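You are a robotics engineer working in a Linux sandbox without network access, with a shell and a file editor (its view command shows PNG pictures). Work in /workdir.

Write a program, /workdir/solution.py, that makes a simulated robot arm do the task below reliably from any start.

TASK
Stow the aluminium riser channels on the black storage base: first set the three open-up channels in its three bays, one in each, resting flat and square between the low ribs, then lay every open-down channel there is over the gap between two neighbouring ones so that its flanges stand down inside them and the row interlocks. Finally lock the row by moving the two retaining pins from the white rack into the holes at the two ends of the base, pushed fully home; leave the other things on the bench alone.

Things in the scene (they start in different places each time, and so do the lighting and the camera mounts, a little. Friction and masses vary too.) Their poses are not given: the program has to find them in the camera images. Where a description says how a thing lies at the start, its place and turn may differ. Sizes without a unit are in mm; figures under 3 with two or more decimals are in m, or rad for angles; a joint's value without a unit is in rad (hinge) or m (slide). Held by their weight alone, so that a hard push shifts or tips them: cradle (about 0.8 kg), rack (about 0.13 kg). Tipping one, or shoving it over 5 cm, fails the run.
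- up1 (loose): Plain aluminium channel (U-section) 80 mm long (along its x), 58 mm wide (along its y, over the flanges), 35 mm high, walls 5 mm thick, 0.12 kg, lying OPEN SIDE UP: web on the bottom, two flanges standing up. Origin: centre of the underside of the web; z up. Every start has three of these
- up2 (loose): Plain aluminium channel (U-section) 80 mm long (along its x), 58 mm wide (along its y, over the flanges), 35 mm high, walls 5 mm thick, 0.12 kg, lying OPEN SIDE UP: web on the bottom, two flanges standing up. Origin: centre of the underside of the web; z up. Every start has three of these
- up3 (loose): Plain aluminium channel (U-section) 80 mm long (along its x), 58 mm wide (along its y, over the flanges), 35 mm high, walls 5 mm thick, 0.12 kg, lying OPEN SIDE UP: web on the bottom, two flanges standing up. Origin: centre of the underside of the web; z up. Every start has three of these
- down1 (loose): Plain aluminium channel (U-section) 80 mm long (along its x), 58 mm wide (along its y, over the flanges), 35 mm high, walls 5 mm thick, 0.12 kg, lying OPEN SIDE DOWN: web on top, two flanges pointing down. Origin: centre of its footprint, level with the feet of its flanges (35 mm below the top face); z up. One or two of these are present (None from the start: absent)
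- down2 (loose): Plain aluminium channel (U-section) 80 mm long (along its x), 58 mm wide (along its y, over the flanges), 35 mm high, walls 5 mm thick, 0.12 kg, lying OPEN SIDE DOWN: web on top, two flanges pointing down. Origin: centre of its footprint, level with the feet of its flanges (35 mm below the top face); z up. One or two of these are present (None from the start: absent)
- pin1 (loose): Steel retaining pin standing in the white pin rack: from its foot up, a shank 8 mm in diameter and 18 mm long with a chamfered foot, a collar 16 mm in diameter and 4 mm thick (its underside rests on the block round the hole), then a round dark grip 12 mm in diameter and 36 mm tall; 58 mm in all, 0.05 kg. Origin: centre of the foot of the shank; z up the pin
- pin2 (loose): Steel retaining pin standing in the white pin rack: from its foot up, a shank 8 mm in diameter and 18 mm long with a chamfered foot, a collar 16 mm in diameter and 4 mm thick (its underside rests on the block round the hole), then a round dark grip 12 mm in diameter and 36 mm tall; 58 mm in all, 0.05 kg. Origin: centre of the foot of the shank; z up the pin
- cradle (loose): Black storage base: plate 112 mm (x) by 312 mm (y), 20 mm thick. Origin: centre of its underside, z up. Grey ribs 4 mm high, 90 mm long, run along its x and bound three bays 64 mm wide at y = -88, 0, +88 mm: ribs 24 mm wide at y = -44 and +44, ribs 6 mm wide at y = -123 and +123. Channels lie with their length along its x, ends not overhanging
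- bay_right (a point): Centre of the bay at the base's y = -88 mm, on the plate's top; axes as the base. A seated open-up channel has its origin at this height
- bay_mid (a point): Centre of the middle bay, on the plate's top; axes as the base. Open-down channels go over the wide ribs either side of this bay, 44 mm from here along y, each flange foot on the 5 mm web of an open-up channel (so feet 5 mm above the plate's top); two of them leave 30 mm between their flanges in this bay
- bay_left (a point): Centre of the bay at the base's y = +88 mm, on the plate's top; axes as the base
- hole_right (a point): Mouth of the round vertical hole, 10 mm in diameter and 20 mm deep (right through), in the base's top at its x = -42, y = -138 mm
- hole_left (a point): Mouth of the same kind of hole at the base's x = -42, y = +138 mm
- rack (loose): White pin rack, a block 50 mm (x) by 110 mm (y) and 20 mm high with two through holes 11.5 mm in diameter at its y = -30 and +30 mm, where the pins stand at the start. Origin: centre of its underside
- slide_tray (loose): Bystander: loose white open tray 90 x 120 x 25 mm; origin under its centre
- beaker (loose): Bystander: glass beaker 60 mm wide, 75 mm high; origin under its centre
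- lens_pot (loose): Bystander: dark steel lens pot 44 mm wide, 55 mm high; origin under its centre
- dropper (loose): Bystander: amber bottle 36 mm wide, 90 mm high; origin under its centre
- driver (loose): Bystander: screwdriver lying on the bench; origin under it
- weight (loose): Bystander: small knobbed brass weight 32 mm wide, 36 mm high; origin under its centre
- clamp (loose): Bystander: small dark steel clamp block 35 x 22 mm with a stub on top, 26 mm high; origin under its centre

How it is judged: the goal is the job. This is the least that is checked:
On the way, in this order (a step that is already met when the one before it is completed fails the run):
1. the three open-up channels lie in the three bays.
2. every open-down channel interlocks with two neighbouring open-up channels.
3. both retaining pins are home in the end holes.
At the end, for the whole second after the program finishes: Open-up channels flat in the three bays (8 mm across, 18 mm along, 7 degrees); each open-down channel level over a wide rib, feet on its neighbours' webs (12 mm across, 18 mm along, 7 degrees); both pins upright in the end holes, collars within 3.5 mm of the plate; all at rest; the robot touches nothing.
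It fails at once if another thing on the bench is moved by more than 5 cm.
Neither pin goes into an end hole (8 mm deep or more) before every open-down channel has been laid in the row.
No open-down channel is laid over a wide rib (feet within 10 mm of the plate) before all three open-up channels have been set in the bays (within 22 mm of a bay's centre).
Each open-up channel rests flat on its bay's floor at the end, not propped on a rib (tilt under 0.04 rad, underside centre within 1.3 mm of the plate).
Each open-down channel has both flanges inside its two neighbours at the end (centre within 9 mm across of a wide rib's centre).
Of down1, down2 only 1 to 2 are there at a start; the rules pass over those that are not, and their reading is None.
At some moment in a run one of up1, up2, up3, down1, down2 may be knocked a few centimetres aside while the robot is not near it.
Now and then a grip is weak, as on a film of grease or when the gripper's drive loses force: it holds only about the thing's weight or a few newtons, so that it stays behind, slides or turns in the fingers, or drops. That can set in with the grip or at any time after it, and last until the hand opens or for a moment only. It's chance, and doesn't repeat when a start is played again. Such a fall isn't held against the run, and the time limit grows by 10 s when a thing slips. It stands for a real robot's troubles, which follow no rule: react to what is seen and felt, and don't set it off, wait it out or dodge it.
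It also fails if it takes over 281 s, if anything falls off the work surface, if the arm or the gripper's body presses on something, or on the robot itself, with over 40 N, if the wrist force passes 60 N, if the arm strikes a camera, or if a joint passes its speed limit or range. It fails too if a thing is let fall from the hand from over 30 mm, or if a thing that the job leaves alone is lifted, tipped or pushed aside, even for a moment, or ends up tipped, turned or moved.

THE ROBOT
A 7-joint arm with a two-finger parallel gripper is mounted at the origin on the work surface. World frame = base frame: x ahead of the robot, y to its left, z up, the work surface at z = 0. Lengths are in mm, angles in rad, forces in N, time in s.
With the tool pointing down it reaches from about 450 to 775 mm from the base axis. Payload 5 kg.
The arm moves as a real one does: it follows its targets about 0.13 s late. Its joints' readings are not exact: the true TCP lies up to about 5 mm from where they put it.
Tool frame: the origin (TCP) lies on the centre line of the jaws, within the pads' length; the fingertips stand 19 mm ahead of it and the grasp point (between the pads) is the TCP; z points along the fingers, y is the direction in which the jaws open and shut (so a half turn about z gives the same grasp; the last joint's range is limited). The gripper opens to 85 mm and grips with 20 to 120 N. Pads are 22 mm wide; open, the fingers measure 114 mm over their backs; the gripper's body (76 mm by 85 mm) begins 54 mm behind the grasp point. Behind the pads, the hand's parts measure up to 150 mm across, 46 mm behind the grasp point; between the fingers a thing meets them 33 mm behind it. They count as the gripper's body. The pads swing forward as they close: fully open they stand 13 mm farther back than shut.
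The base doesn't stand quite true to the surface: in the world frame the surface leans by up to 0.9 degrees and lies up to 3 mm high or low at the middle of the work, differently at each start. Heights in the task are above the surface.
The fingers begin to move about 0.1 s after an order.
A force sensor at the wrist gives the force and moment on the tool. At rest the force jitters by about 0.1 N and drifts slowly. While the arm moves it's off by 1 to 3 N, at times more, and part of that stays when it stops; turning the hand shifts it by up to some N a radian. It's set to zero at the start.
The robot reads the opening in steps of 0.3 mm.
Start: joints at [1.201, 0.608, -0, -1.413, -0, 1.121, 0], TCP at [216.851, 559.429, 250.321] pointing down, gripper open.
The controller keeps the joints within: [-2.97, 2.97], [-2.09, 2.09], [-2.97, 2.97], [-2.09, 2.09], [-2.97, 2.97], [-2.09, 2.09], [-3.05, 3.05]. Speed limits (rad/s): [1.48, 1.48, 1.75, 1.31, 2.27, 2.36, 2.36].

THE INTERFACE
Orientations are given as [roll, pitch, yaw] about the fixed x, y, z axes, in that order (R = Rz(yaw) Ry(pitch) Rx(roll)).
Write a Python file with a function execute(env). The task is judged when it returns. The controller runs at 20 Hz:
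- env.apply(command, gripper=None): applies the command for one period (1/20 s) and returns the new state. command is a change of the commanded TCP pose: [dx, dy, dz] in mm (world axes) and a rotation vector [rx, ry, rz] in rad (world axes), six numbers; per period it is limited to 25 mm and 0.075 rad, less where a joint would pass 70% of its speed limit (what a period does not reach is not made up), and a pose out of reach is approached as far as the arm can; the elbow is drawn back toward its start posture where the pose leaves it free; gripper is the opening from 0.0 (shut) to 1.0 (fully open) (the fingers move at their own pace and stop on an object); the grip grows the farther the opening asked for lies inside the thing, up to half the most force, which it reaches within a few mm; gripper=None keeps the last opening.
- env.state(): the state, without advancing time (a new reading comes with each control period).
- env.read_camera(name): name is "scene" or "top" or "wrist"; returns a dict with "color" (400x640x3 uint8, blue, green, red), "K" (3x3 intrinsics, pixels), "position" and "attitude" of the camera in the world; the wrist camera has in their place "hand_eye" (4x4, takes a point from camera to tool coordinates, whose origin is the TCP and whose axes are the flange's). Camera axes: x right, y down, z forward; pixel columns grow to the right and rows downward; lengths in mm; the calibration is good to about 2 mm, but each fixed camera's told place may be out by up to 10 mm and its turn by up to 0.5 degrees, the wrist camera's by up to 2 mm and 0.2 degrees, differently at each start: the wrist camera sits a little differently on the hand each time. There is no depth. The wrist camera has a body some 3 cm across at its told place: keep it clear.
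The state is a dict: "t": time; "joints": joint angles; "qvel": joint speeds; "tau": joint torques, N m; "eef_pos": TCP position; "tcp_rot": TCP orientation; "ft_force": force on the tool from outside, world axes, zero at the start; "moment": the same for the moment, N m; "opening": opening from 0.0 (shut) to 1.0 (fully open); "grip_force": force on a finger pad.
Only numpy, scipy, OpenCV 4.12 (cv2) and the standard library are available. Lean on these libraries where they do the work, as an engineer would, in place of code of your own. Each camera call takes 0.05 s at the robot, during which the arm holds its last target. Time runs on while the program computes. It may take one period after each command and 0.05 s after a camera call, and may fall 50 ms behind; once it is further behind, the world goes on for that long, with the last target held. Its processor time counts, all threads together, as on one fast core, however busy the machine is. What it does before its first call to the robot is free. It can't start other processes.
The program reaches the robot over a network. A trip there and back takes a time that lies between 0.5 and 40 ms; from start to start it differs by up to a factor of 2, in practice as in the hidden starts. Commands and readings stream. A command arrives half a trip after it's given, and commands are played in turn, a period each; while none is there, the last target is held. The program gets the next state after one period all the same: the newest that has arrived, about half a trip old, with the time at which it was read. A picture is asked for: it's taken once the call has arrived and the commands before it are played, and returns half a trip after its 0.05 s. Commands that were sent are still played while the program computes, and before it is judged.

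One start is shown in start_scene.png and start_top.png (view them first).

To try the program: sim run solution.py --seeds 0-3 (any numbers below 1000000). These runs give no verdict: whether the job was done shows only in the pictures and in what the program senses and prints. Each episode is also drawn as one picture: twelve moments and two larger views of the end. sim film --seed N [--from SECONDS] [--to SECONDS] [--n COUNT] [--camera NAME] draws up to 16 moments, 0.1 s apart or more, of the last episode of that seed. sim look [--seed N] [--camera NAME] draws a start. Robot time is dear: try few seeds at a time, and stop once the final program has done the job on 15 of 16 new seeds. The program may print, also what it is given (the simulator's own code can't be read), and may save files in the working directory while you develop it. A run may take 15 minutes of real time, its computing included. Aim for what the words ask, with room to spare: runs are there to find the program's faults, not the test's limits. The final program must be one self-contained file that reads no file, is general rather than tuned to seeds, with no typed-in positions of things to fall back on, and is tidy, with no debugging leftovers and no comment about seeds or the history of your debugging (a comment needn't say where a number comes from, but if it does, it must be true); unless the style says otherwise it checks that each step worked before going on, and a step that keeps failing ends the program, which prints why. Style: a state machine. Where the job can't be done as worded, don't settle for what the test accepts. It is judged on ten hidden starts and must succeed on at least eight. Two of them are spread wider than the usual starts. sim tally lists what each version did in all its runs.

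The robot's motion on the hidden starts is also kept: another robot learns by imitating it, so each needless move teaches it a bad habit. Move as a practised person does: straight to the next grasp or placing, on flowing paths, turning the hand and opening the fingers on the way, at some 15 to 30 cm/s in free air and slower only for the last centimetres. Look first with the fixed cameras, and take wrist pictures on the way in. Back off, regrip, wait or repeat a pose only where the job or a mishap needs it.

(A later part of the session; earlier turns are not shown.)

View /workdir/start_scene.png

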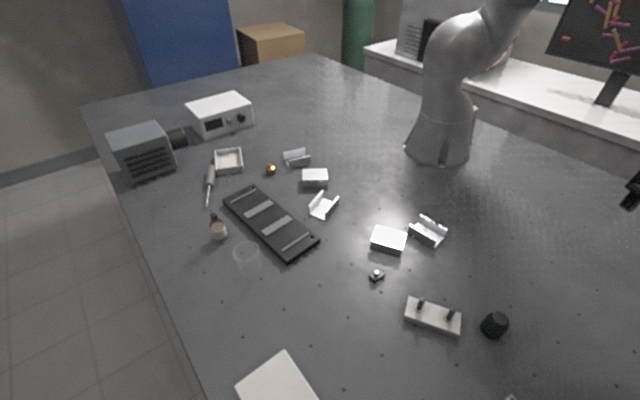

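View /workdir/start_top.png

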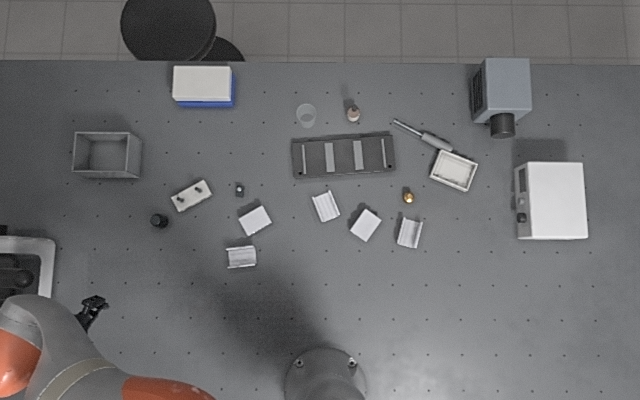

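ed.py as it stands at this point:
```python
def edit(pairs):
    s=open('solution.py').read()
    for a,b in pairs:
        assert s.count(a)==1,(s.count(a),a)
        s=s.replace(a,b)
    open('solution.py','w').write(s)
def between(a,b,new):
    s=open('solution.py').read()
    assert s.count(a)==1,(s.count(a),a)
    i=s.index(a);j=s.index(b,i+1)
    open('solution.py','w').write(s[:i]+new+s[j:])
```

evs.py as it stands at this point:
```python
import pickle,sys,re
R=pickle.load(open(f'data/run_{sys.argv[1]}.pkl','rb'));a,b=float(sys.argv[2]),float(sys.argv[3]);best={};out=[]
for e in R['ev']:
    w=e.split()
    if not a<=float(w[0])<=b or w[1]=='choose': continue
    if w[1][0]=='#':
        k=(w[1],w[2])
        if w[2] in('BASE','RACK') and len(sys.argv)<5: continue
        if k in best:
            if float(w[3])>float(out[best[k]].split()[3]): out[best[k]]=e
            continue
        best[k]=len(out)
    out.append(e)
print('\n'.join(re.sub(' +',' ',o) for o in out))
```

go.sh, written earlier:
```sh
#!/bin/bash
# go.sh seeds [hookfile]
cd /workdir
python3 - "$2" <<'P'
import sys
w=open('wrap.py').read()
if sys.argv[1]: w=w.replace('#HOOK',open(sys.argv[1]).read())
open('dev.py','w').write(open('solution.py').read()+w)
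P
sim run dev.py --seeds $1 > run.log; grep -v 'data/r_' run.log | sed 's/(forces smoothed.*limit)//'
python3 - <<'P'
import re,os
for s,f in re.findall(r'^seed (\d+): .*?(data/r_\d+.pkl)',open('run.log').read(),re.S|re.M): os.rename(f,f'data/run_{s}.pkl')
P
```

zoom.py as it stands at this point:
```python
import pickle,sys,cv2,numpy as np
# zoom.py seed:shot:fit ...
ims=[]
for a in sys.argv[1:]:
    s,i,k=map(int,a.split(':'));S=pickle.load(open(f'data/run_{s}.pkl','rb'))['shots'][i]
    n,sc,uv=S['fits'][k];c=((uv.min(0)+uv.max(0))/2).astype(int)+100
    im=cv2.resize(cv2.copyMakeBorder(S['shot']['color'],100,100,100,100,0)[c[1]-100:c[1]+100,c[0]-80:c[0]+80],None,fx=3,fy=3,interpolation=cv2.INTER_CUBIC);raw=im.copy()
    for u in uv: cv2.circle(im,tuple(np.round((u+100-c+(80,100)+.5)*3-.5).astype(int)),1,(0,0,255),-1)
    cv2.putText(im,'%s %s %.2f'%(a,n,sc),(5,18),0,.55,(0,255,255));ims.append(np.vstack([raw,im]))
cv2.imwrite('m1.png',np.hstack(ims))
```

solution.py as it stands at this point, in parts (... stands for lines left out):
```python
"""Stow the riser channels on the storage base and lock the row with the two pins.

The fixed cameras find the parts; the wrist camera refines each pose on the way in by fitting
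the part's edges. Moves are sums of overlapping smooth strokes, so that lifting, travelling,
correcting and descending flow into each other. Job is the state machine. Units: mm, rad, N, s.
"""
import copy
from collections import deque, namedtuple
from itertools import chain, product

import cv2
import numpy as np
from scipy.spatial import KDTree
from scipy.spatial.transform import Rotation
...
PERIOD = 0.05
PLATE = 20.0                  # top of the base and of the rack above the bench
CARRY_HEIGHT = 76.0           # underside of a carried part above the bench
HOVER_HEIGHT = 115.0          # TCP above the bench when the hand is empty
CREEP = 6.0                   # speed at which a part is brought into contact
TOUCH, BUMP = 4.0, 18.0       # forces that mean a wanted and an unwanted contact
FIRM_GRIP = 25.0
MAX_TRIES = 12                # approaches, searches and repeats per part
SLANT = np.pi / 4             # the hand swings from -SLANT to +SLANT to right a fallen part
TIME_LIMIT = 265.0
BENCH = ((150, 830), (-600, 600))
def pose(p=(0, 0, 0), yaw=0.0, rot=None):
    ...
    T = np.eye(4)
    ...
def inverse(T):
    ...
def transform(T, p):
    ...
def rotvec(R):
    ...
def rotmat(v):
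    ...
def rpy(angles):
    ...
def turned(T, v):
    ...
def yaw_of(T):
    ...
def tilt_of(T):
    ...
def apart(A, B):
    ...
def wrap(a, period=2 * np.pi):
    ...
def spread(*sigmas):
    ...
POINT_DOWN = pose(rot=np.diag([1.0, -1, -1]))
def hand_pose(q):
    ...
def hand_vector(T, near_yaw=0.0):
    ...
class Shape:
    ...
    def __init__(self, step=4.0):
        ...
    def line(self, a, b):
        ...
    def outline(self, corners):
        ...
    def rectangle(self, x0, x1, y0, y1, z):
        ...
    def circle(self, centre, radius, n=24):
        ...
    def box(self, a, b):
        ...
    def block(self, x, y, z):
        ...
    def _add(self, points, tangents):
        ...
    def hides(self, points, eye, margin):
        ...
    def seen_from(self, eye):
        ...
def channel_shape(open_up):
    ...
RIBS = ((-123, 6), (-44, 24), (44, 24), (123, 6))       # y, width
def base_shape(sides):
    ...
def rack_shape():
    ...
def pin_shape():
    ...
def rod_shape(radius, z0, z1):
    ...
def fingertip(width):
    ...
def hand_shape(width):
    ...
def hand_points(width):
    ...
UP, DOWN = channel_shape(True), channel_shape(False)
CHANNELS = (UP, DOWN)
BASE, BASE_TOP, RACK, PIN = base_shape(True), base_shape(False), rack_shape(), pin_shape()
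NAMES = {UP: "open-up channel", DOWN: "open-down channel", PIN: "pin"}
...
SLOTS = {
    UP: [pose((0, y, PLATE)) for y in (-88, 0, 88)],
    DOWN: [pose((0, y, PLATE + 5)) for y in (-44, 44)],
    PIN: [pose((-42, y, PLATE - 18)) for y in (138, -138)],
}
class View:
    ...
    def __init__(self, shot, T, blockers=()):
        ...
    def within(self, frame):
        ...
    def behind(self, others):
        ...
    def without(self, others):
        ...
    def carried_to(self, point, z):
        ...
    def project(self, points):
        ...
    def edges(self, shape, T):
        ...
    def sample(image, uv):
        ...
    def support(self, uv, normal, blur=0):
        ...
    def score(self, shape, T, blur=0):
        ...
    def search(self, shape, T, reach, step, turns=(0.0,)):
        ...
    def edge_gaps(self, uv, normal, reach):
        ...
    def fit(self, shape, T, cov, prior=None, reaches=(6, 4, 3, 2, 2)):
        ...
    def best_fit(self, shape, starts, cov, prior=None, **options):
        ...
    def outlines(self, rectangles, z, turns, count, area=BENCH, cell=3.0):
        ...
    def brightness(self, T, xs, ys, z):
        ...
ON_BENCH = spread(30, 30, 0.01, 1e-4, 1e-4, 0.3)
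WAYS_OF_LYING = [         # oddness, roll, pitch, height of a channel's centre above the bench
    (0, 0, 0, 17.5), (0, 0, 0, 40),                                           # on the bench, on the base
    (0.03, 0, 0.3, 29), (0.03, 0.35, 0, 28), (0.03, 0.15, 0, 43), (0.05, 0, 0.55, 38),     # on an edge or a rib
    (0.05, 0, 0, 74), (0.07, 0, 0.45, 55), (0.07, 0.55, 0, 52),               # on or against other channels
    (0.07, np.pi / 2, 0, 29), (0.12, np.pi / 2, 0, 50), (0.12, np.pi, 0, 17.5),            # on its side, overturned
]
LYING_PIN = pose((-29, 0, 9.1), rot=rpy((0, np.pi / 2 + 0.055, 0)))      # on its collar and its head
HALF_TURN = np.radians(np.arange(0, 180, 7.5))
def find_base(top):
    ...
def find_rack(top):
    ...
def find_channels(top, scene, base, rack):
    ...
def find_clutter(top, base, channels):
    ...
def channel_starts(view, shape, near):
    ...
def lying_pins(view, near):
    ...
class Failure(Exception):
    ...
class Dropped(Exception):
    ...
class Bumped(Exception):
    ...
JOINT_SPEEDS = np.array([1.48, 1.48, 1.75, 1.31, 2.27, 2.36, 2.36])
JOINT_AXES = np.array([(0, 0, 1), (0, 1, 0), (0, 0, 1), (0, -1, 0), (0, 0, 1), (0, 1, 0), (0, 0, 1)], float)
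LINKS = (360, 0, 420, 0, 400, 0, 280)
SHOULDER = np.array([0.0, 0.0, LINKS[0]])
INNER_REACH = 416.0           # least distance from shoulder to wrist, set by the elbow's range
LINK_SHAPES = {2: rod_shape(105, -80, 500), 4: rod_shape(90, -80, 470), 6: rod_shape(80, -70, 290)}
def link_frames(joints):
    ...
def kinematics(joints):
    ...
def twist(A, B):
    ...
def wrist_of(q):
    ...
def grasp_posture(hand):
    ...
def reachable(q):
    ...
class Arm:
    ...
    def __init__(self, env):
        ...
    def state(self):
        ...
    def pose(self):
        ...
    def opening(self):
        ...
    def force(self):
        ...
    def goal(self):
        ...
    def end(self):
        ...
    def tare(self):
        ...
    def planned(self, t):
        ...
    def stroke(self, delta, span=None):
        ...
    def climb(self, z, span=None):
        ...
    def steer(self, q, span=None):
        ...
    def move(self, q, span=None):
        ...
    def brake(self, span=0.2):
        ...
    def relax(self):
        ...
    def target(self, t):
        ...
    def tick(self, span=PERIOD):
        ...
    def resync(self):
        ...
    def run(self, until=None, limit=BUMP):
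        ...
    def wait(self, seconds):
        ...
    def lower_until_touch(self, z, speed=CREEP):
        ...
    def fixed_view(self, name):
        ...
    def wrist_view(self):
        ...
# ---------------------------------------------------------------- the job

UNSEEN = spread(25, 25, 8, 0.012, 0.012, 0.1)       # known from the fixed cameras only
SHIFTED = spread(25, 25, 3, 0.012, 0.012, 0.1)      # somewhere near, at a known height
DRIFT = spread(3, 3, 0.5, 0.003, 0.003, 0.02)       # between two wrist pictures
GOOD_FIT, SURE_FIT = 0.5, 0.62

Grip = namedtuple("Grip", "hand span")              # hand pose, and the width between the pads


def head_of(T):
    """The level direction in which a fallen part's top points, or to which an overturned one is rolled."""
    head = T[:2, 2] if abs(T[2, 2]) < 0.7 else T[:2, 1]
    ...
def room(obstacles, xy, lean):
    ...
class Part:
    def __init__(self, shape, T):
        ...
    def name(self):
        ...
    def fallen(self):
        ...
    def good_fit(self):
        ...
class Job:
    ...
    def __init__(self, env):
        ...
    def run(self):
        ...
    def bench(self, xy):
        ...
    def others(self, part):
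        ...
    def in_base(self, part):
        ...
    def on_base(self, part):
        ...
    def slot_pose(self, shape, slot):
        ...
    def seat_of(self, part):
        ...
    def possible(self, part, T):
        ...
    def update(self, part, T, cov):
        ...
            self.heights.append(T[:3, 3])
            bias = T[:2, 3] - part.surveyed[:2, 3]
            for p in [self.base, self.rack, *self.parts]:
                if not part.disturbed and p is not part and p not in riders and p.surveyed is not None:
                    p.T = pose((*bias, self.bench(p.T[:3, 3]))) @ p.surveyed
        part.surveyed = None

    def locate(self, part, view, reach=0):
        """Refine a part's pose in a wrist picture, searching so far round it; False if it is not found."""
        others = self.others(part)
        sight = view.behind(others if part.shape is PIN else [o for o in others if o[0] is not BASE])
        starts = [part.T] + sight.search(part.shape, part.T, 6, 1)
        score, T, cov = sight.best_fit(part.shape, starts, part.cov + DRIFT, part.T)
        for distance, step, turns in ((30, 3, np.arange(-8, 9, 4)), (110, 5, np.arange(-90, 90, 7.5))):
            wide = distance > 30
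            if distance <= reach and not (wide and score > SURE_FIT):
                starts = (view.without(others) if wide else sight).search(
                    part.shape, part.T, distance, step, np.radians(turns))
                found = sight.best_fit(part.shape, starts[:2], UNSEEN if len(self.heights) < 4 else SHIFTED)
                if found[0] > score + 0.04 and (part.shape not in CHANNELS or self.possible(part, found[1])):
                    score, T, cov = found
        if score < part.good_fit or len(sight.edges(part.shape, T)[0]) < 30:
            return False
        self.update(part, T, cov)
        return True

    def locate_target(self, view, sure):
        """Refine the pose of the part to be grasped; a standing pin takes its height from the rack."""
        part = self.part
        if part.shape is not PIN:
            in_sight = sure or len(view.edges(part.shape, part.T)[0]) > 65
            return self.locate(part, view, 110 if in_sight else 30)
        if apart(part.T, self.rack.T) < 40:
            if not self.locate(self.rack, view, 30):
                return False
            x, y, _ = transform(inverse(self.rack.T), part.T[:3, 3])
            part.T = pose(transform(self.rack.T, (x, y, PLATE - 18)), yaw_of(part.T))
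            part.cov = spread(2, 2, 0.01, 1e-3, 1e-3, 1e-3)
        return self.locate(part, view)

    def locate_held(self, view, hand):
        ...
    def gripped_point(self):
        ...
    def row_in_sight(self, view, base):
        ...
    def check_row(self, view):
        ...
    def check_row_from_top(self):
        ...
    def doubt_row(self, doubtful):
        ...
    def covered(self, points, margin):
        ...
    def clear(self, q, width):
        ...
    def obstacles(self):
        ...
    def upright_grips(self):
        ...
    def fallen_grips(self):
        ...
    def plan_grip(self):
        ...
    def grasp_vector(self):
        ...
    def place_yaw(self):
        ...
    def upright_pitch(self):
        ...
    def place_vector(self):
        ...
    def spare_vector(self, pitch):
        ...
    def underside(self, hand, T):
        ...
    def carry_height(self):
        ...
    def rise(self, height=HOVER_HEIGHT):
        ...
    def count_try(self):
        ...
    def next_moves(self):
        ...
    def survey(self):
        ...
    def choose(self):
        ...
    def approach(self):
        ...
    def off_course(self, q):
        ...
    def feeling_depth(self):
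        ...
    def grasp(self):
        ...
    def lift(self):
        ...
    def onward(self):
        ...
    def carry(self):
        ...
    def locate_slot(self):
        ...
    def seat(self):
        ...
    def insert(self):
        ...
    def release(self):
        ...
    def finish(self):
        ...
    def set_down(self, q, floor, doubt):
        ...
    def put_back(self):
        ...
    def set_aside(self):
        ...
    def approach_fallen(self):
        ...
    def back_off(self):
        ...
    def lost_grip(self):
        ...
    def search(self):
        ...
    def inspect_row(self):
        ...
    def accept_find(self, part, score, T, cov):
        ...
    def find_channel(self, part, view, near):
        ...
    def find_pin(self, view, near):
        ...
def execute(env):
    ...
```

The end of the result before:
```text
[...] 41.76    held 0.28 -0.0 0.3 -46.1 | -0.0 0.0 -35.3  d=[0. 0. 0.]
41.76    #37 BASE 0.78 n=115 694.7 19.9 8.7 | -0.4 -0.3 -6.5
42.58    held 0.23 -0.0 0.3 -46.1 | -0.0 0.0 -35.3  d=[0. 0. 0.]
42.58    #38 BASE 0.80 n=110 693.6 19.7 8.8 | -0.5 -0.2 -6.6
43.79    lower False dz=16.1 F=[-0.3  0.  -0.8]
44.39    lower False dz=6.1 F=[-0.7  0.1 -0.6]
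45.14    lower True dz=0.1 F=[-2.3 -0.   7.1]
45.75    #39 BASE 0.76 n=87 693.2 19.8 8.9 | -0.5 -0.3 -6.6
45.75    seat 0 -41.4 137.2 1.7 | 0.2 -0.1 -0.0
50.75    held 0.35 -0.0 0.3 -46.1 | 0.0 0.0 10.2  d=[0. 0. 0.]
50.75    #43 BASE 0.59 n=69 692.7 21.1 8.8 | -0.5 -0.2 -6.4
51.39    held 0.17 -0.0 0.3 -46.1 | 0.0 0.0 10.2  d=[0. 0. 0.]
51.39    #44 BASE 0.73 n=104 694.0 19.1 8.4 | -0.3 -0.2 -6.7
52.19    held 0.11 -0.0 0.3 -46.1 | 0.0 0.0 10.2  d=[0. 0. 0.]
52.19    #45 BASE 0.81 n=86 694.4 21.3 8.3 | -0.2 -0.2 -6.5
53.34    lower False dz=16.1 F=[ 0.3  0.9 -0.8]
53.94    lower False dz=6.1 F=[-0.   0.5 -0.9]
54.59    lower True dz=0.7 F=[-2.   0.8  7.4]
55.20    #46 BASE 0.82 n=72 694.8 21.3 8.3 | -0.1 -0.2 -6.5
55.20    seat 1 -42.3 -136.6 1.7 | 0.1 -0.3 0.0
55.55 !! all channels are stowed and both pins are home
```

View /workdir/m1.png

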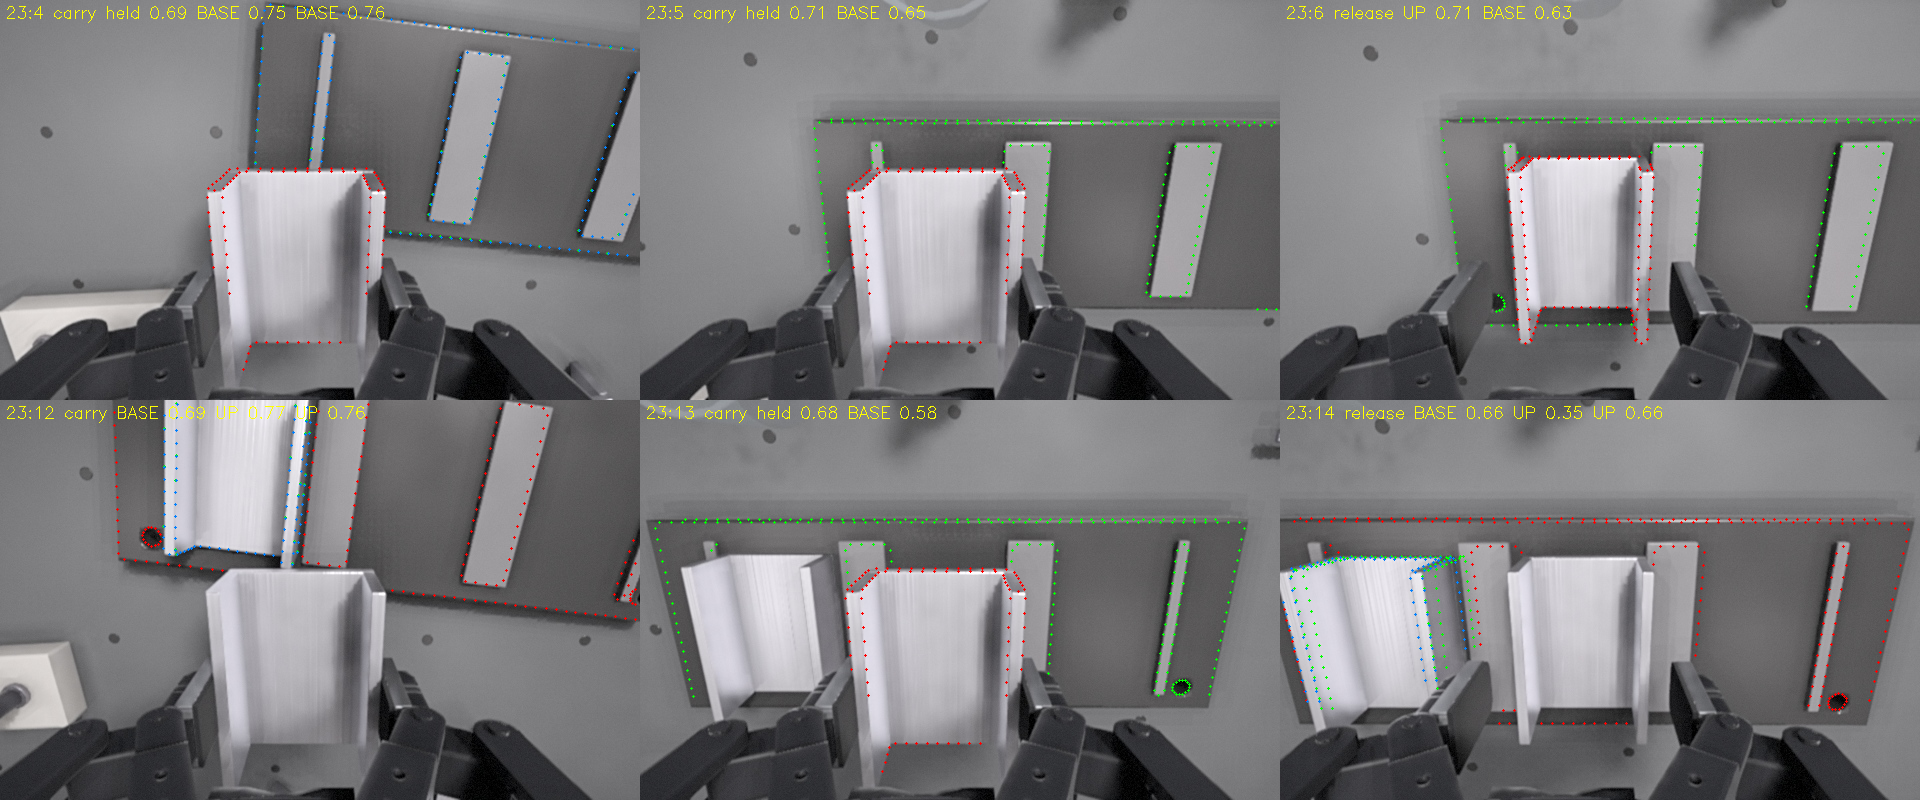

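```bash
cd /workdir && cat > t11.py <<'P'
from solution import *
import pickle,sys,time
SH={'UP':UP,'DOWN':DOWN,'PIN':PIN,'BASE':BASE,'RACK':RACK}
for s in sys.argv[1:]:
    R=pickle.load(open(f'data/run_{s}.pkl','rb'));sh=R['shots'];out=[]
    W=[i for i,S in enumerate(sh) if 'world' in S]
    for a,b in zip(W,W[1:]):
        S=sh[a]
        if not any(f[0]=='BASE' for f in S['fits']): continue
        T=sh[b]['world'][0][1]
        bl=[(hand_shape(S['opening']),S['hand'])]
        for k,(n,P) in enumerate(S['world'][1:]):
            if k-1==S['part'] and S['held'] is not None: bl.append((SH[n],S['hand']@S['held']))
            else: bl.append((SH[n],P))
        v=View(S['shot'],S['hand']@S['shot']['hand_eye'],bl)
        s0=v.score(BASE,T);t=time.process_time()
        mid=v.edges(BASE,T)[0].mean(0)
        r=[v.fit(BASE,pose(v.carried_to(mid,mid[2]+dz)-mid)@T,UNSEEN) for dz in(-4,4)]
        t=time.process_time()-t
        out.append('%d:%.2f[%s]'%(a,s0,' '.join('%+.2f@%+.1f'%(x[0]-s0,x[1][2,3]-T[2,3]) for x in r)))
    print(s,'%.0fms'%(t*1e3),'  '.join(out[:9]))
P
python3 t11.py 7 8 9 10 11 12 13 14 15 17 18 19 20 21 22 23 24
```

```text
7 33ms 4:0.84[-0.00@+0.1 -0.00@+0.1]  5:0.70[+0.03@-0.4 +0.01@+0.0]  6:0.74[-0.01@+0.2 -0.01@+0.2]  10:0.81[+0.02@+0.0 +0.02@+0.0]  11:0.77[-0.00@-0.1 -0.08@+2.2]  12:0.76[-0.06@-0.6 -0.00@+0.2]  16:0.80[+0.03@-0.4 +0.03@-0.3]  17:0.70[+0.01@+0.3 -0.03@+4.8]  18:0.72[-0.02@-3.1 -0.03@+0.1]
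8 34ms 4:0.76[+0.00@-0.0 +0.00@+0.0]  5:0.71[-0.00@+0.1 +0.02@+0.9]  6:0.67[-0.05@-1.8 +0.02@+1.7]  10:0.84[-0.00@-0.1 -0.00@-0.1]  11:0.79[-0.00@-0.2 -0.00@-0.2]  12:0.76[-0.03@-0.9 -0.00@+0.7]  16:0.79[-0.00@-0.4 -0.00@-0.2]  17:0.64[+0.00@-0.4 -0.06@+2.7]  18:0.69[-0.01@+0.1 -0.12@+3.3]
9 33ms 4:0.84[-0.00@-0.0 -0.00@+0.0]  5:0.69[+0.01@-0.4 +0.01@-0.3]  6:0.73[-0.00@+0.1 -0.00@+0.2]  10:0.73[+0.01@-0.1 +0.01@+0.5]  11:0.66[+0.00@-0.1 +0.00@-0.0]  12:0.61[-0.01@-1.6 +0.01@+0.3]  16:0.74[+0.02@+0.6 +0.00@+0.8]  17:0.53[+0.02@-0.3 +0.02@-0.1]  18:0.58[-0.00@-0.5 -0.00@-0.3]
10 32ms 4:0.75[-0.00@-0.2 -0.00@-0.0]  5:0.76[-0.00@+0.0 -0.01@-0.1]  6:0.78[-0.02@+0.1 +0.00@+0.0]  10:0.81[+0.00@+0.1 +0.00@+0.2]  11:0.76[-0.06@-0.8 -0.00@+0.1]  12:0.79[-0.03@-0.8 +0.00@+0.0]  16:0.71[+0.01@+0.0 +0.01@+0.1]  17:0.63[-0.00@+0.1 +0.00@+0.1]  18:0.73[+0.00@-0.0 +0.00@+0.0]
11 23ms 4:0.62[+0.00@-0.2 -0.02@+0.4]  5:0.68[-0.03@+0.2 -0.05@+2.6]  6:0.62[-0.09@-2.9 +0.04@+2.1]  10:0.66[+0.02@-1.6 -0.03@+1.7]  11:0.77[-0.00@-0.1 -0.00@-0.1]  12:0.68[-0.04@-2.1 +0.05@+1.4]  16:0.55[-0.00@-0.5 -0.00@-0.2]  19:0.81[+0.03@-0.3 +0.02@-0.2]  22:0.73[-0.09@-1.8 -0.00@+0.3]
12 35ms 4:0.86[-0.00@+0.0 -0.00@+0.1]  5:0.83[+0.01@+0.2 +0.01@+0.2]  6:0.84[+0.01@+0.2 +0.01@+0.2]  10:0.78[-0.01@-0.3 +0.00@+0.1]  11:0.83[-0.01@-0.2 -0.00@-0.2]  12:0.87[+0.00@+0.1 +0.00@+0.2]  16:0.85[+0.00@-0.2 +0.00@-0.1]  19:0.73[-0.00@+0.1 -0.00@+0.1]  22:0.85[+0.00@+0.1 +0.00@+0.2]
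13 20ms 4:0.80[+0.00@-0.1 +0.00@-0.0]  5:0.73[+0.00@-0.4 +0.00@-0.4]  6:0.75[+0.02@+0.1 -0.02@+0.2]  15:0.74[-0.02@-0.5 +0.00@+0.2]  16:0.74[-0.00@-0.1 -0.02@+0.0]  17:0.74[+0.02@-0.9 +0.00@+0.1]  21:0.81[-0.00@+0.1 -0.00@+0.5]  22:0.62[-0.00@-0.1 -0.01@+0.0]  23:0.66[-0.02@-0.3 -0.01@-0.3]
14 25ms 4:0.81[-0.06@+0.0 -0.00@+0.0]  5:0.77[-0.02@+0.2 -0.02@+0.2]  8:0.83[+0.00@-0.2 +0.00@-0.1]  9:0.70[-0.00@+0.2 -0.00@+0.3]  10:0.67[+0.02@+0.8 +0.03@+0.9]  14:0.84[+0.00@-0.2 +0.00@-0.1]  15:0.73[-0.00@+0.0 -0.00@+0.0]  18:0.84[+0.00@-0.0 +0.00@-0.0]  19:0.74[+0.00@+0.0 -0.05@+0.1]
15 22ms 4:0.84[+0.00@-0.5 +0.01@+0.1]  7:0.72[-0.00@+0.4 -0.00@+0.5]  8:0.83[+0.01@-0.4 +0.01@-0.3]  9:0.72[+0.02@+1.5 +0.03@+1.7]  13:0.55[+0.01@-0.2 +0.00@-0.1]  14:0.79[+0.00@+0.2 +0.00@+0.3]  17:0.87[+0.00@+0.2 +0.00@+0.2]  18:0.81[+0.03@-0.3 -0.00@-0.2]  19:0.75[-0.01@-1.5 +0.04@+1.7]
17 27ms 4:0.85[+0.00@-0.1 +0.00@-0.0]  5:0.63[-0.00@-0.4 -0.01@-0.2]  6:0.70[-0.00@+0.0 +0.00@+0.1]  10:0.79[+0.00@+0.1 +0.00@+0.1]  11:0.64[-0.00@-0.8 +0.00@-0.1]  12:0.70[+0.00@-1.0 +0.00@-0.9]  17:0.84[+0.00@-0.3 +0.00@-0.1]  18:0.64[+0.02@-0.8 -0.01@+0.4]  19:0.74[-0.01@-0.2 -0.02@+0.5]
18 31ms 4:0.86[+0.00@+0.0 +0.00@+0.0]  5:0.79[+0.00@-0.1 +0.00@-0.0]  6:0.80[+0.00@+0.7 +0.00@+0.7]  10:0.66[+0.00@+0.0 +0.00@+0.4]  11:0.81[+0.00@-0.0 +0.00@-0.0]  12:0.80[-0.04@-1.3 -0.00@+0.3]  21:0.64[+0.01@-0.0 +0.00@+0.6]  22:0.76[-0.00@-0.6 +0.00@-0.5]  23:0.69[+0.00@+0.3 +0.01@+0.3]
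19 20ms 4:0.18[+0.15@-3.1 +0.15@-3.1]  5:0.71[+0.01@+0.0 +0.04@+1.8]  6:0.63[-0.01@+0.2 +0.05@+1.9]  10:0.64[+0.03@+0.9 +0.03@+0.9]  11:0.75[-0.04@-1.0 +0.01@+0.0]  12:0.71[+0.04@+1.3 +0.04@+1.4]  26:0.60[+0.00@-0.0 -0.00@+0.6]  27:0.68[+0.03@-0.5 +0.00@+2.5]  28:0.71[+0.01@+0.8 +0.00@+1.5]
20 26ms 4:0.83[+0.01@-0.1 +0.00@+0.1]  5:0.66[-0.00@+0.5 -0.03@+0.9]  6:0.68[-0.07@-3.2 -0.08@+2.0]  10:0.74[+0.00@+0.0 +0.00@+0.1]  11:0.75[-0.00@+0.0 -0.00@+0.0]  12:0.70[-0.06@-2.5 -0.01@+0.1]  16:0.76[-0.00@+0.1 -0.00@+0.2]  17:0.70[+0.01@-0.0 -0.07@+3.1]  18:0.66[-0.00@-1.2 -0.08@+2.9]
21 21ms 4:0.87[-0.00@-0.1 +0.00@-0.0]  5:0.75[+0.01@-0.4 +0.01@-0.3]  6:0.74[-0.00@+0.1 -0.00@+0.1]  10:0.87[-0.03@-1.1 -0.00@+0.0]  11:0.81[-0.01@-0.1 -0.00@-0.1]  12:0.77[-0.03@-1.2 -0.00@+0.0]  16:0.81[-0.00@+0.0 -0.00@+0.3]  17:0.72[-0.01@+0.0 +0.02@+0.3]  18:0.70[+0.01@-0.4 +0.01@-0.2]
22 21ms 4:0.79[-0.00@+0.0 -0.00@+0.1]  5:0.75[+0.00@-0.1 +0.00@-0.1]  6:0.76[+0.00@+0.2 +0.00@+0.2]  10:0.84[-0.04@-0.2 +0.00@+0.1]  11:0.79[+0.00@+0.0 +0.00@+0.0]  12:0.76[-0.04@-1.1 -0.12@+2.4]  16:0.77[+0.06@-0.1 +0.06@+0.0]  17:0.74[+0.00@+0.0 +0.00@+0.1]  18:0.64[+0.02@-0.2 +0.01@+0.3]
23 22ms 4:0.75[+0.02@+0.2 +0.03@+3.3]  5:0.65[-0.00@-0.1 +0.07@+3.8]  6:0.63[-0.01@+0.1 +0.02@+4.1]  12:0.69[-0.01@-0.9 +0.18@+3.3]  13:0.58[+0.03@-2.2 +0.17@+3.0]  14:0.66[+0.03@+0.2 -0.01@+1.3]  15:0.79[+0.00@+0.1 -0.00@+0.2]  19:0.75[+0.00@-0.0 +0.00@+0.1]  20:0.77[+0.00@-0.3 -0.05@+3.0]
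24 21ms 4:0.80[-0.00@-0.1 +0.00@+0.1]  5:0.83[+0.01@+0.3 +0.01@+0.3]  6:0.81[+0.05@+0.9 +0.05@+0.9]  10:0.85[+0.00@-0.5 +0.00@-0.4]  11:0.82[+0.01@-0.0 -0.01@-0.1]  12:0.85[+0.02@+0.5 +0.03@+0.5]  18:0.86[-0.00@-0.5 -0.00@-0.5]  19:0.78[+0.01@-0.1 +0.01@-0.0]  20:0.80[+0.00@-0.1 +0.00@+0.1]
/workdir/t11.py:17: RuntimeWarning: Mean of empty slice.
  mid=v.edges(BASE,T)[0].mean(0)
numpy/_core/_methods.py:136: RuntimeWarning: invalid value encountered in divide
  ret = um.true_divide(
```

```bash
cd /workdir && python3 - <<'P'
from ed import *
edit([
('''        if score < part.good_fit or len(sight.edges(part.shape, T)[0]) < 30:
            return False
''','''        points = sight.edges(part.shape, T)[0]
        if part is self.base and score < 0.78 and len(points) > 100:
            # The ribs' shadows can hold the fit too low, so it is also tried from nearer the camera.
            middle = points.mean(0)
            found = sight.fit(BASE, pose(sight.carried_to(middle, middle[2] + 4) - middle) @ T, UNSEEN)
            if found[0] > score + 0.025:
                score, T, cov = found
        if score < part.good_fit or len(points) < 30:
            return False
'''),
])
P
./go.sh 23; python3 evs.py 23 0 25 | grep -E 'lower|seat |!!'; ./go.sh 25-27
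```

```text
seed 23: ran (56.18 s, 4.53 s of it while the program computed)
  peaks : {'wrist_N': 13.1, 'joint_speed': 0.65}
  printed:
    54.7 all channels are stowed and both pins are home
seed 23 drawn, picture: /workdir/pics/film_65_23.png
1 run
8.07 lower True dz=0.3 F=[-1.3 -0.2 5.1]
8.68 seat 2 -0.0 87.9 20.4 | 0.4 1.0 0.2
15.39 lower True dz=-0.8 F=[-2.7 -0.6 11.3]
16.00 seat 1 -2.0 -0.0 19.1 | 0.2 1.0 -0.0
23.12 lower True dz=0.0 F=[-2.9 0.7 10.6]
23.78 seat 0 -2.2 -88.3 19.7 | 0.0 -0.7 179.9
seed 25: ran (49.5 s, 3.32 s of it while the program computed)
  peaks : {'wrist_N': 16.07, 'joint_speed': 0.64}
  printed:
    48.0 all channels are stowed and both pins are home
seed 26: ran (55.0 s, 3.6 s of it while the program computed)
  peaks : {'wrist_N': 14.52, 'joint_speed': 0.62}
  printed:
    53.4 all channels are stowed and both pins are home
seed 27: ran (50.73 s, 2.73 s of it while the program computed)
  peaks : {'wrist_N': 17.56, 'joint_speed': 0.61}
  printed:
    49.2 all channels are stowed and both pins are home
seed 25 drawn, picture: /workdir/pics/film_68_25.png
seed 26 drawn, picture: /workdir/pics/film_68_26.png
seed 27 drawn, picture: /workdir/pics/film_68_27.png
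3 run
```

```bash
cd /workdir && python3 - <<'P'
import pickle,numpy as np
for s in (23,25,26,27):
    R=pickle.load(open(f'data/run_{s}.pkl','rb'));T=R['ticks']
    print(s,'first tick',round(T[0][2]['t'],2),[ '%.1f %s %.2f v%.0f'%(a[2]['t'],b[4][:5],b[2]['t']-a[2]['t'],np.linalg.norm(b[0][:3])/.05) for a,b in zip(T,T[1:]) if b[2]['t']-a[2]['t']>0.17])
P
```

```text
23 first tick 1.64 ['6.2 carry 0.19 v227', '8.6 appro 0.22 v168', '9.8 appro 0.44 v324', '10.7 appro 0.18 v200', '13.3 carry 0.20 v292', '14.1 carry 0.18 v125', '15.9 appro 0.24 v166', '18.6 appro 0.19 v191', '23.7 appro 0.22 v125', '25.2 appro 0.18 v202', '25.9 grasp 0.19 v12', '27.3 carry 0.21 v230', '30.0 appro 0.23 v149', '31.2 appro 0.28 v294', '33.0 grasp 0.21 v12', '37.4 appro 0.28 v146', '39.7 grasp 0.20 v8', '41.0 carry 0.18 v215', '46.3 appro 0.26 v154', '47.7 grasp 0.20 v9', '49.9 carry 0.18 v401', '50.5 carry 0.22 v255']
25 first tick 1.14 ['6.4 carry 0.19 v262', '9.0 appro 0.18 v121', '10.3 appro 0.36 v321', '14.6 carry 0.18 v135', '16.2 appro 0.21 v122', '21.1 carry 0.18 v256', '23.8 appro 0.24 v119', '26.2 grasp 0.18 v12', '27.6 carry 0.20 v253', '30.3 appro 0.22 v151', '32.1 appro 0.17 v149', '32.8 grasp 0.20 v9', '34.1 carry 0.18 v262', '38.2 appro 0.17 v131', '40.4 appro 0.18 v152', '41.1 grasp 0.21 v9', '43.5 carry 0.22 v416', '44.1 carry 0.19 v215']
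26 first tick 1.15 ['1.8 appro 0.36 v480', '6.2 carry 0.20 v216', '7.0 carry 0.17 v135', '8.6 appro 0.18 v161', '10.3 appro 0.35 v270', '14.5 carry 0.18 v239', '17.1 appro 0.21 v150', '18.6 appro 0.37 v291', '20.2 grasp 0.18 v12', '25.1 appro 0.20 v151', '29.8 carry 0.19 v146', '32.8 appro 0.21 v134', '34.9 appro 0.20 v216', '35.6 appro 0.17 v30', '36.7 grasp 0.20 v9', '45.9 grasp 0.21 v9', '49.0 carry 0.20 v361', '49.7 carry 0.18 v179']
27 first tick 1.18 ['6.4 carry 0.19 v176', '8.7 appro 0.18 v161', '15.3 appro 0.21 v112', '24.2 appro 0.18 v120', '26.9 grasp 0.18 v12', '29.3 carry 0.19 v267', '31.8 appro 0.22 v133', '33.2 appro 0.17 v313', '34.6 grasp 0.20 v9', '36.0 carry 0.18 v274', '39.5 appro 0.17 v114', '42.3 grasp 0.20 v9', '44.6 carry 0.20 v424', '45.3 carry 0.18 v234']
```

```bash
cd /workdir && python3 - <<'P'
import pickle,numpy as np,collections
for s in list(range(7,28)):
    R=pickle.load(open(f'data/run_{s}.pkl','rb'))
    G=collections.defaultdict(list)
    for e in R['ev']:
        w=e.split()
        if w[1][0]=='#' and w[2] in('UP','DOWN') and R['shots'][int(w[1][1:])]['state']=='approach': G[w[1]].append(w)
    for k,v in G.items():
        if len(v)>=3: print(s,k,v[0][2],' | '.join('%s %s %s,%s,%s'%(w[3],w[4],w[5],w[6],w[7]) for w in v))
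P
```

```text
7 #13 UP 0.61 n=132 422.2,-358.9,-0.5 | 0.61 n=132 422.2,-359.0,-0.5 | 0.61 n=132 422.2,-359.0,-0.5
8 #19 DOWN 0.07 n=106 473.1,183.4,2.0 | 0.13 n=93 475.2,206.5,1.5 | 0.63 n=80 466.1,259.9,2.3
9 #7 UP 0.61 n=142 472.7,-143.1,4.9 | 0.61 n=142 472.8,-143.1,5.0 | 0.61 n=142 472.9,-143.0,5.0
9 #19 DOWN 0.49 n=82 408.4,196.5,1.1 | 0.49 n=82 408.3,196.6,0.9 | 0.40 n=81 406.6,198.5,1.4
11 #7 UP 0.61 n=146 521.7,-8.1,-0.7 | 0.59 n=147 522.3,-7.5,-0.7 | 0.61 n=146 521.6,-8.1,-0.6
13 #2 UP 0.29 n=116 396.9,243.6,3.6 | 0.49 n=125 390.0,230.0,5.3 | 0.49 n=125 389.9,230.0,5.3
14 #38 DOWN 0.56 n=105 666.7,-36.6,28.4 | 0.57 n=104 666.4,-36.6,28.6 | 0.35 n=59 668.1,-62.3,27.9
14 #42 DOWN 0.01 n=72 388.0,284.1,-0.6 | 0.31 n=65 373.0,306.1,-0.8 | 0.57 n=46 359.0,318.0,-0.7
14 #43 DOWN 0.60 n=74 359.0,315.7,-0.8 | 0.59 n=76 359.0,315.4,-0.8 | 0.65 n=62 359.8,328.3,-0.7
14 #44 DOWN 0.09 n=105 359.0,328.0,-0.2 | 0.29 n=77 363.7,296.9,-0.6 | 0.76 n=79 361.1,312.5,-1.2
15 #2 UP 0.56 n=125 447.2,306.0,2.3 | 0.56 n=125 447.2,305.9,2.2 | 0.56 n=125 447.2,305.9,2.2
15 #10 UP 0.49 n=69 561.3,-141.5,-1.7 | 0.52 n=66 560.6,-143.4,-1.4 | 0.50 n=69 561.5,-141.3,-1.3
15 #20 UP 0.51 n=121 467.3,-231.2,-3.8 | 0.47 n=121 467.1,-231.1,-3.0 | 0.38 n=121 470.6,-230.6,-1.1
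17 #13 UP 0.09 n=122 362.3,-233.1,6.2 | 0.12 n=72 333.5,-241.1,3.7 | 0.48 n=51 310.1,-230.8,3.9
17 #14 UP 0.11 n=119 356.7,-233.7,1.5 | 0.31 n=138 333.3,-232.3,0.9 | 0.79 n=138 310.2,-226.0,0.9
18 #7 UP 0.10 n=80 460.7,72.0,4.2 | 0.58 n=73 428.3,47.8,2.8 | 0.67 n=71 423.9,45.4,3.1
19 #2 UP 0.43 n=122 395.7,263.0,4.6 | 0.52 n=126 393.3,253.0,-0.9 | 0.47 n=124 394.1,258.3,4.8
19 #7 UP 0.53 n=72 540.1,102.8,1.8 | 0.52 n=71 539.8,103.0,2.2 | 0.53 n=72 540.1,102.8,1.9
21 #13 UP -0.02 n=72 407.5,-200.1,5.1 | 0.39 n=87 440.5,-221.8,5.7 | 0.56 n=107 456.7,-222.7,5.2
23 #7 UP 0.59 n=87 452.0,218.4,4.7 | 0.53 n=90 453.7,213.9,5.0 | 0.61 n=87 449.4,218.5,1.7
23 #25 DOWN 0.49 n=91 441.6,93.4,4.3 | 0.49 n=91 441.9,93.3,4.7 | 0.49 n=91 441.9,93.3,4.7
24 #14 UP 0.39 n=127 497.8,-206.8,-1.0 | 0.39 n=127 497.8,-206.8,-1.1 | 0.39 n=127 497.8,-206.8,-1.1 | 0.76 n=78 502.3,-203.3,-1.9 | 0.76 n=78 502.3,-203.3,-1.9
25 #7 UP 0.45 n=89 512.0,-241.2,5.3 | 0.57 n=89 510.9,-246.5,3.0 | 0.44 n=87 511.7,-241.5,4.5
26 #2 UP 0.55 n=139 381.6,393.2,-2.0 | 0.56 n=139 381.5,393.2,-1.9 | 0.55 n=139 381.6,393.2,-2.0
26 #7 UP 0.47 n=125 378.0,251.8,-0.2 | 0.57 n=124 377.2,256.0,3.5 | 0.52 n=124 371.4,258.0,-9.5
26 #13 UP 0.55 n=124 418.8,-343.9,3.0 | 0.55 n=124 418.9,-344.0,3.1 | 0.55 n=124 418.8,-343.9,3.1
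```

```bash
cd /workdir && python3 - <<'P'
from ed import *
edit([
('''    def locate(self, part, view, reach=0):
        """Refine a part's pose in a wrist picture, searching so far round it; False if it is not found."""
''','''    def locate(self, part, view, reach=0, enough=SURE_FIT):
        """Refine a part's pose in a wrist picture, searching so far round it; False if it is not found.

        The wide search is slow, and is left out if the fit is good enough without it.
        """
'''),
('not (wide and score > SURE_FIT)','not (wide and score > enough)'),
('return self.locate(part, view, 110 if in_sight else 30)','return self.locate(part, view, 110 if in_sight else 30, SURE_FIT if sure else 0.45)'),
])
P
python3 - <<'P'
import ast,re
s=open('/workdir/solution.py').read()
names={n.name for n in ast.walk(ast.parse(s)) if isinstance(n,(ast.FunctionDef,ast.ClassDef))}|{n.id for n in ast.walk(ast.parse(s)) if isinstance(n,ast.Name)}|{n.attr for n in ast.walk(ast.parse(s)) if isinstance(n,ast.Attribute) and isinstance(n.ctx,ast.Store)}|{'copy','deque','namedtuple','chain','product','KDTree'}
print([n for n in names if len(re.findall(r'\b'+n+r'\b',s))<2])
print(max(map(len,s.splitlines())), re.findall(r'\n{4,}',s), [l for l in s.splitlines() if l!=l.rstrip()])
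P
cd /workdir; sim run solution.py --seeds 100-103
```

```text
['wait', 'execute', 'bool', 'staticmethod']
118 [] []
seed 100: ran (64.33 s, 2.46 s of it while the program computed)
  peaks (forces smoothed over 0.04 s; joint_speed as a share of its limit): {'wrist_N': 14.91, 'joint_speed': 0.62}
  printed:
    the open-up channel came to rest too high
    all channels are stowed and both pins are home
seed 101: ran (108.72 s, 5.3 s of it while the program computed)
  peaks (forces smoothed over 0.04 s; joint_speed as a share of its limit): {'wrist_N': 16.83, 'joint_speed': 0.63}
  printed:
    the open-down channel came to rest too high
    the open-down channel is not lined up with its place
    the open-down channel is not lined up with its place
    the open-down channel is not lined up with its place
    the row looks disturbed
    the grip on the open-down channel is weak
    all channels are stowed and both pins are home
seed 102: ran (59.57 s, 2.55 s of it while the program computed)
  peaks (forces smoothed over 0.04 s; joint_speed as a share of its limit): {'wrist_N': 12.89, 'joint_speed': 0.65}
  printed:
    all channels are stowed and both pins are home
seed 103: ran (44.34 s, 2.08 s of it while the program computed)
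  peaks (forces smoothed over 0.04 s; joint_speed as a share of its limit): {'wrist_N': 13.7, 'joint_speed': 0.62}
  printed:
    all channels are stowed and both pins are home
seed 100 drawn, picture: /workdir/pics/film_72_100.png
seed 101 drawn, picture: /workdir/pics/film_72_101.png
seed 102 drawn, picture: /workdir/pics/film_72_102.png
seed 103 drawn, picture: /workdir/pics/film_72_103.png
4 run
```

View /workdir/pics/film_72_101.png

View /workdir/pics/film_72_100.png

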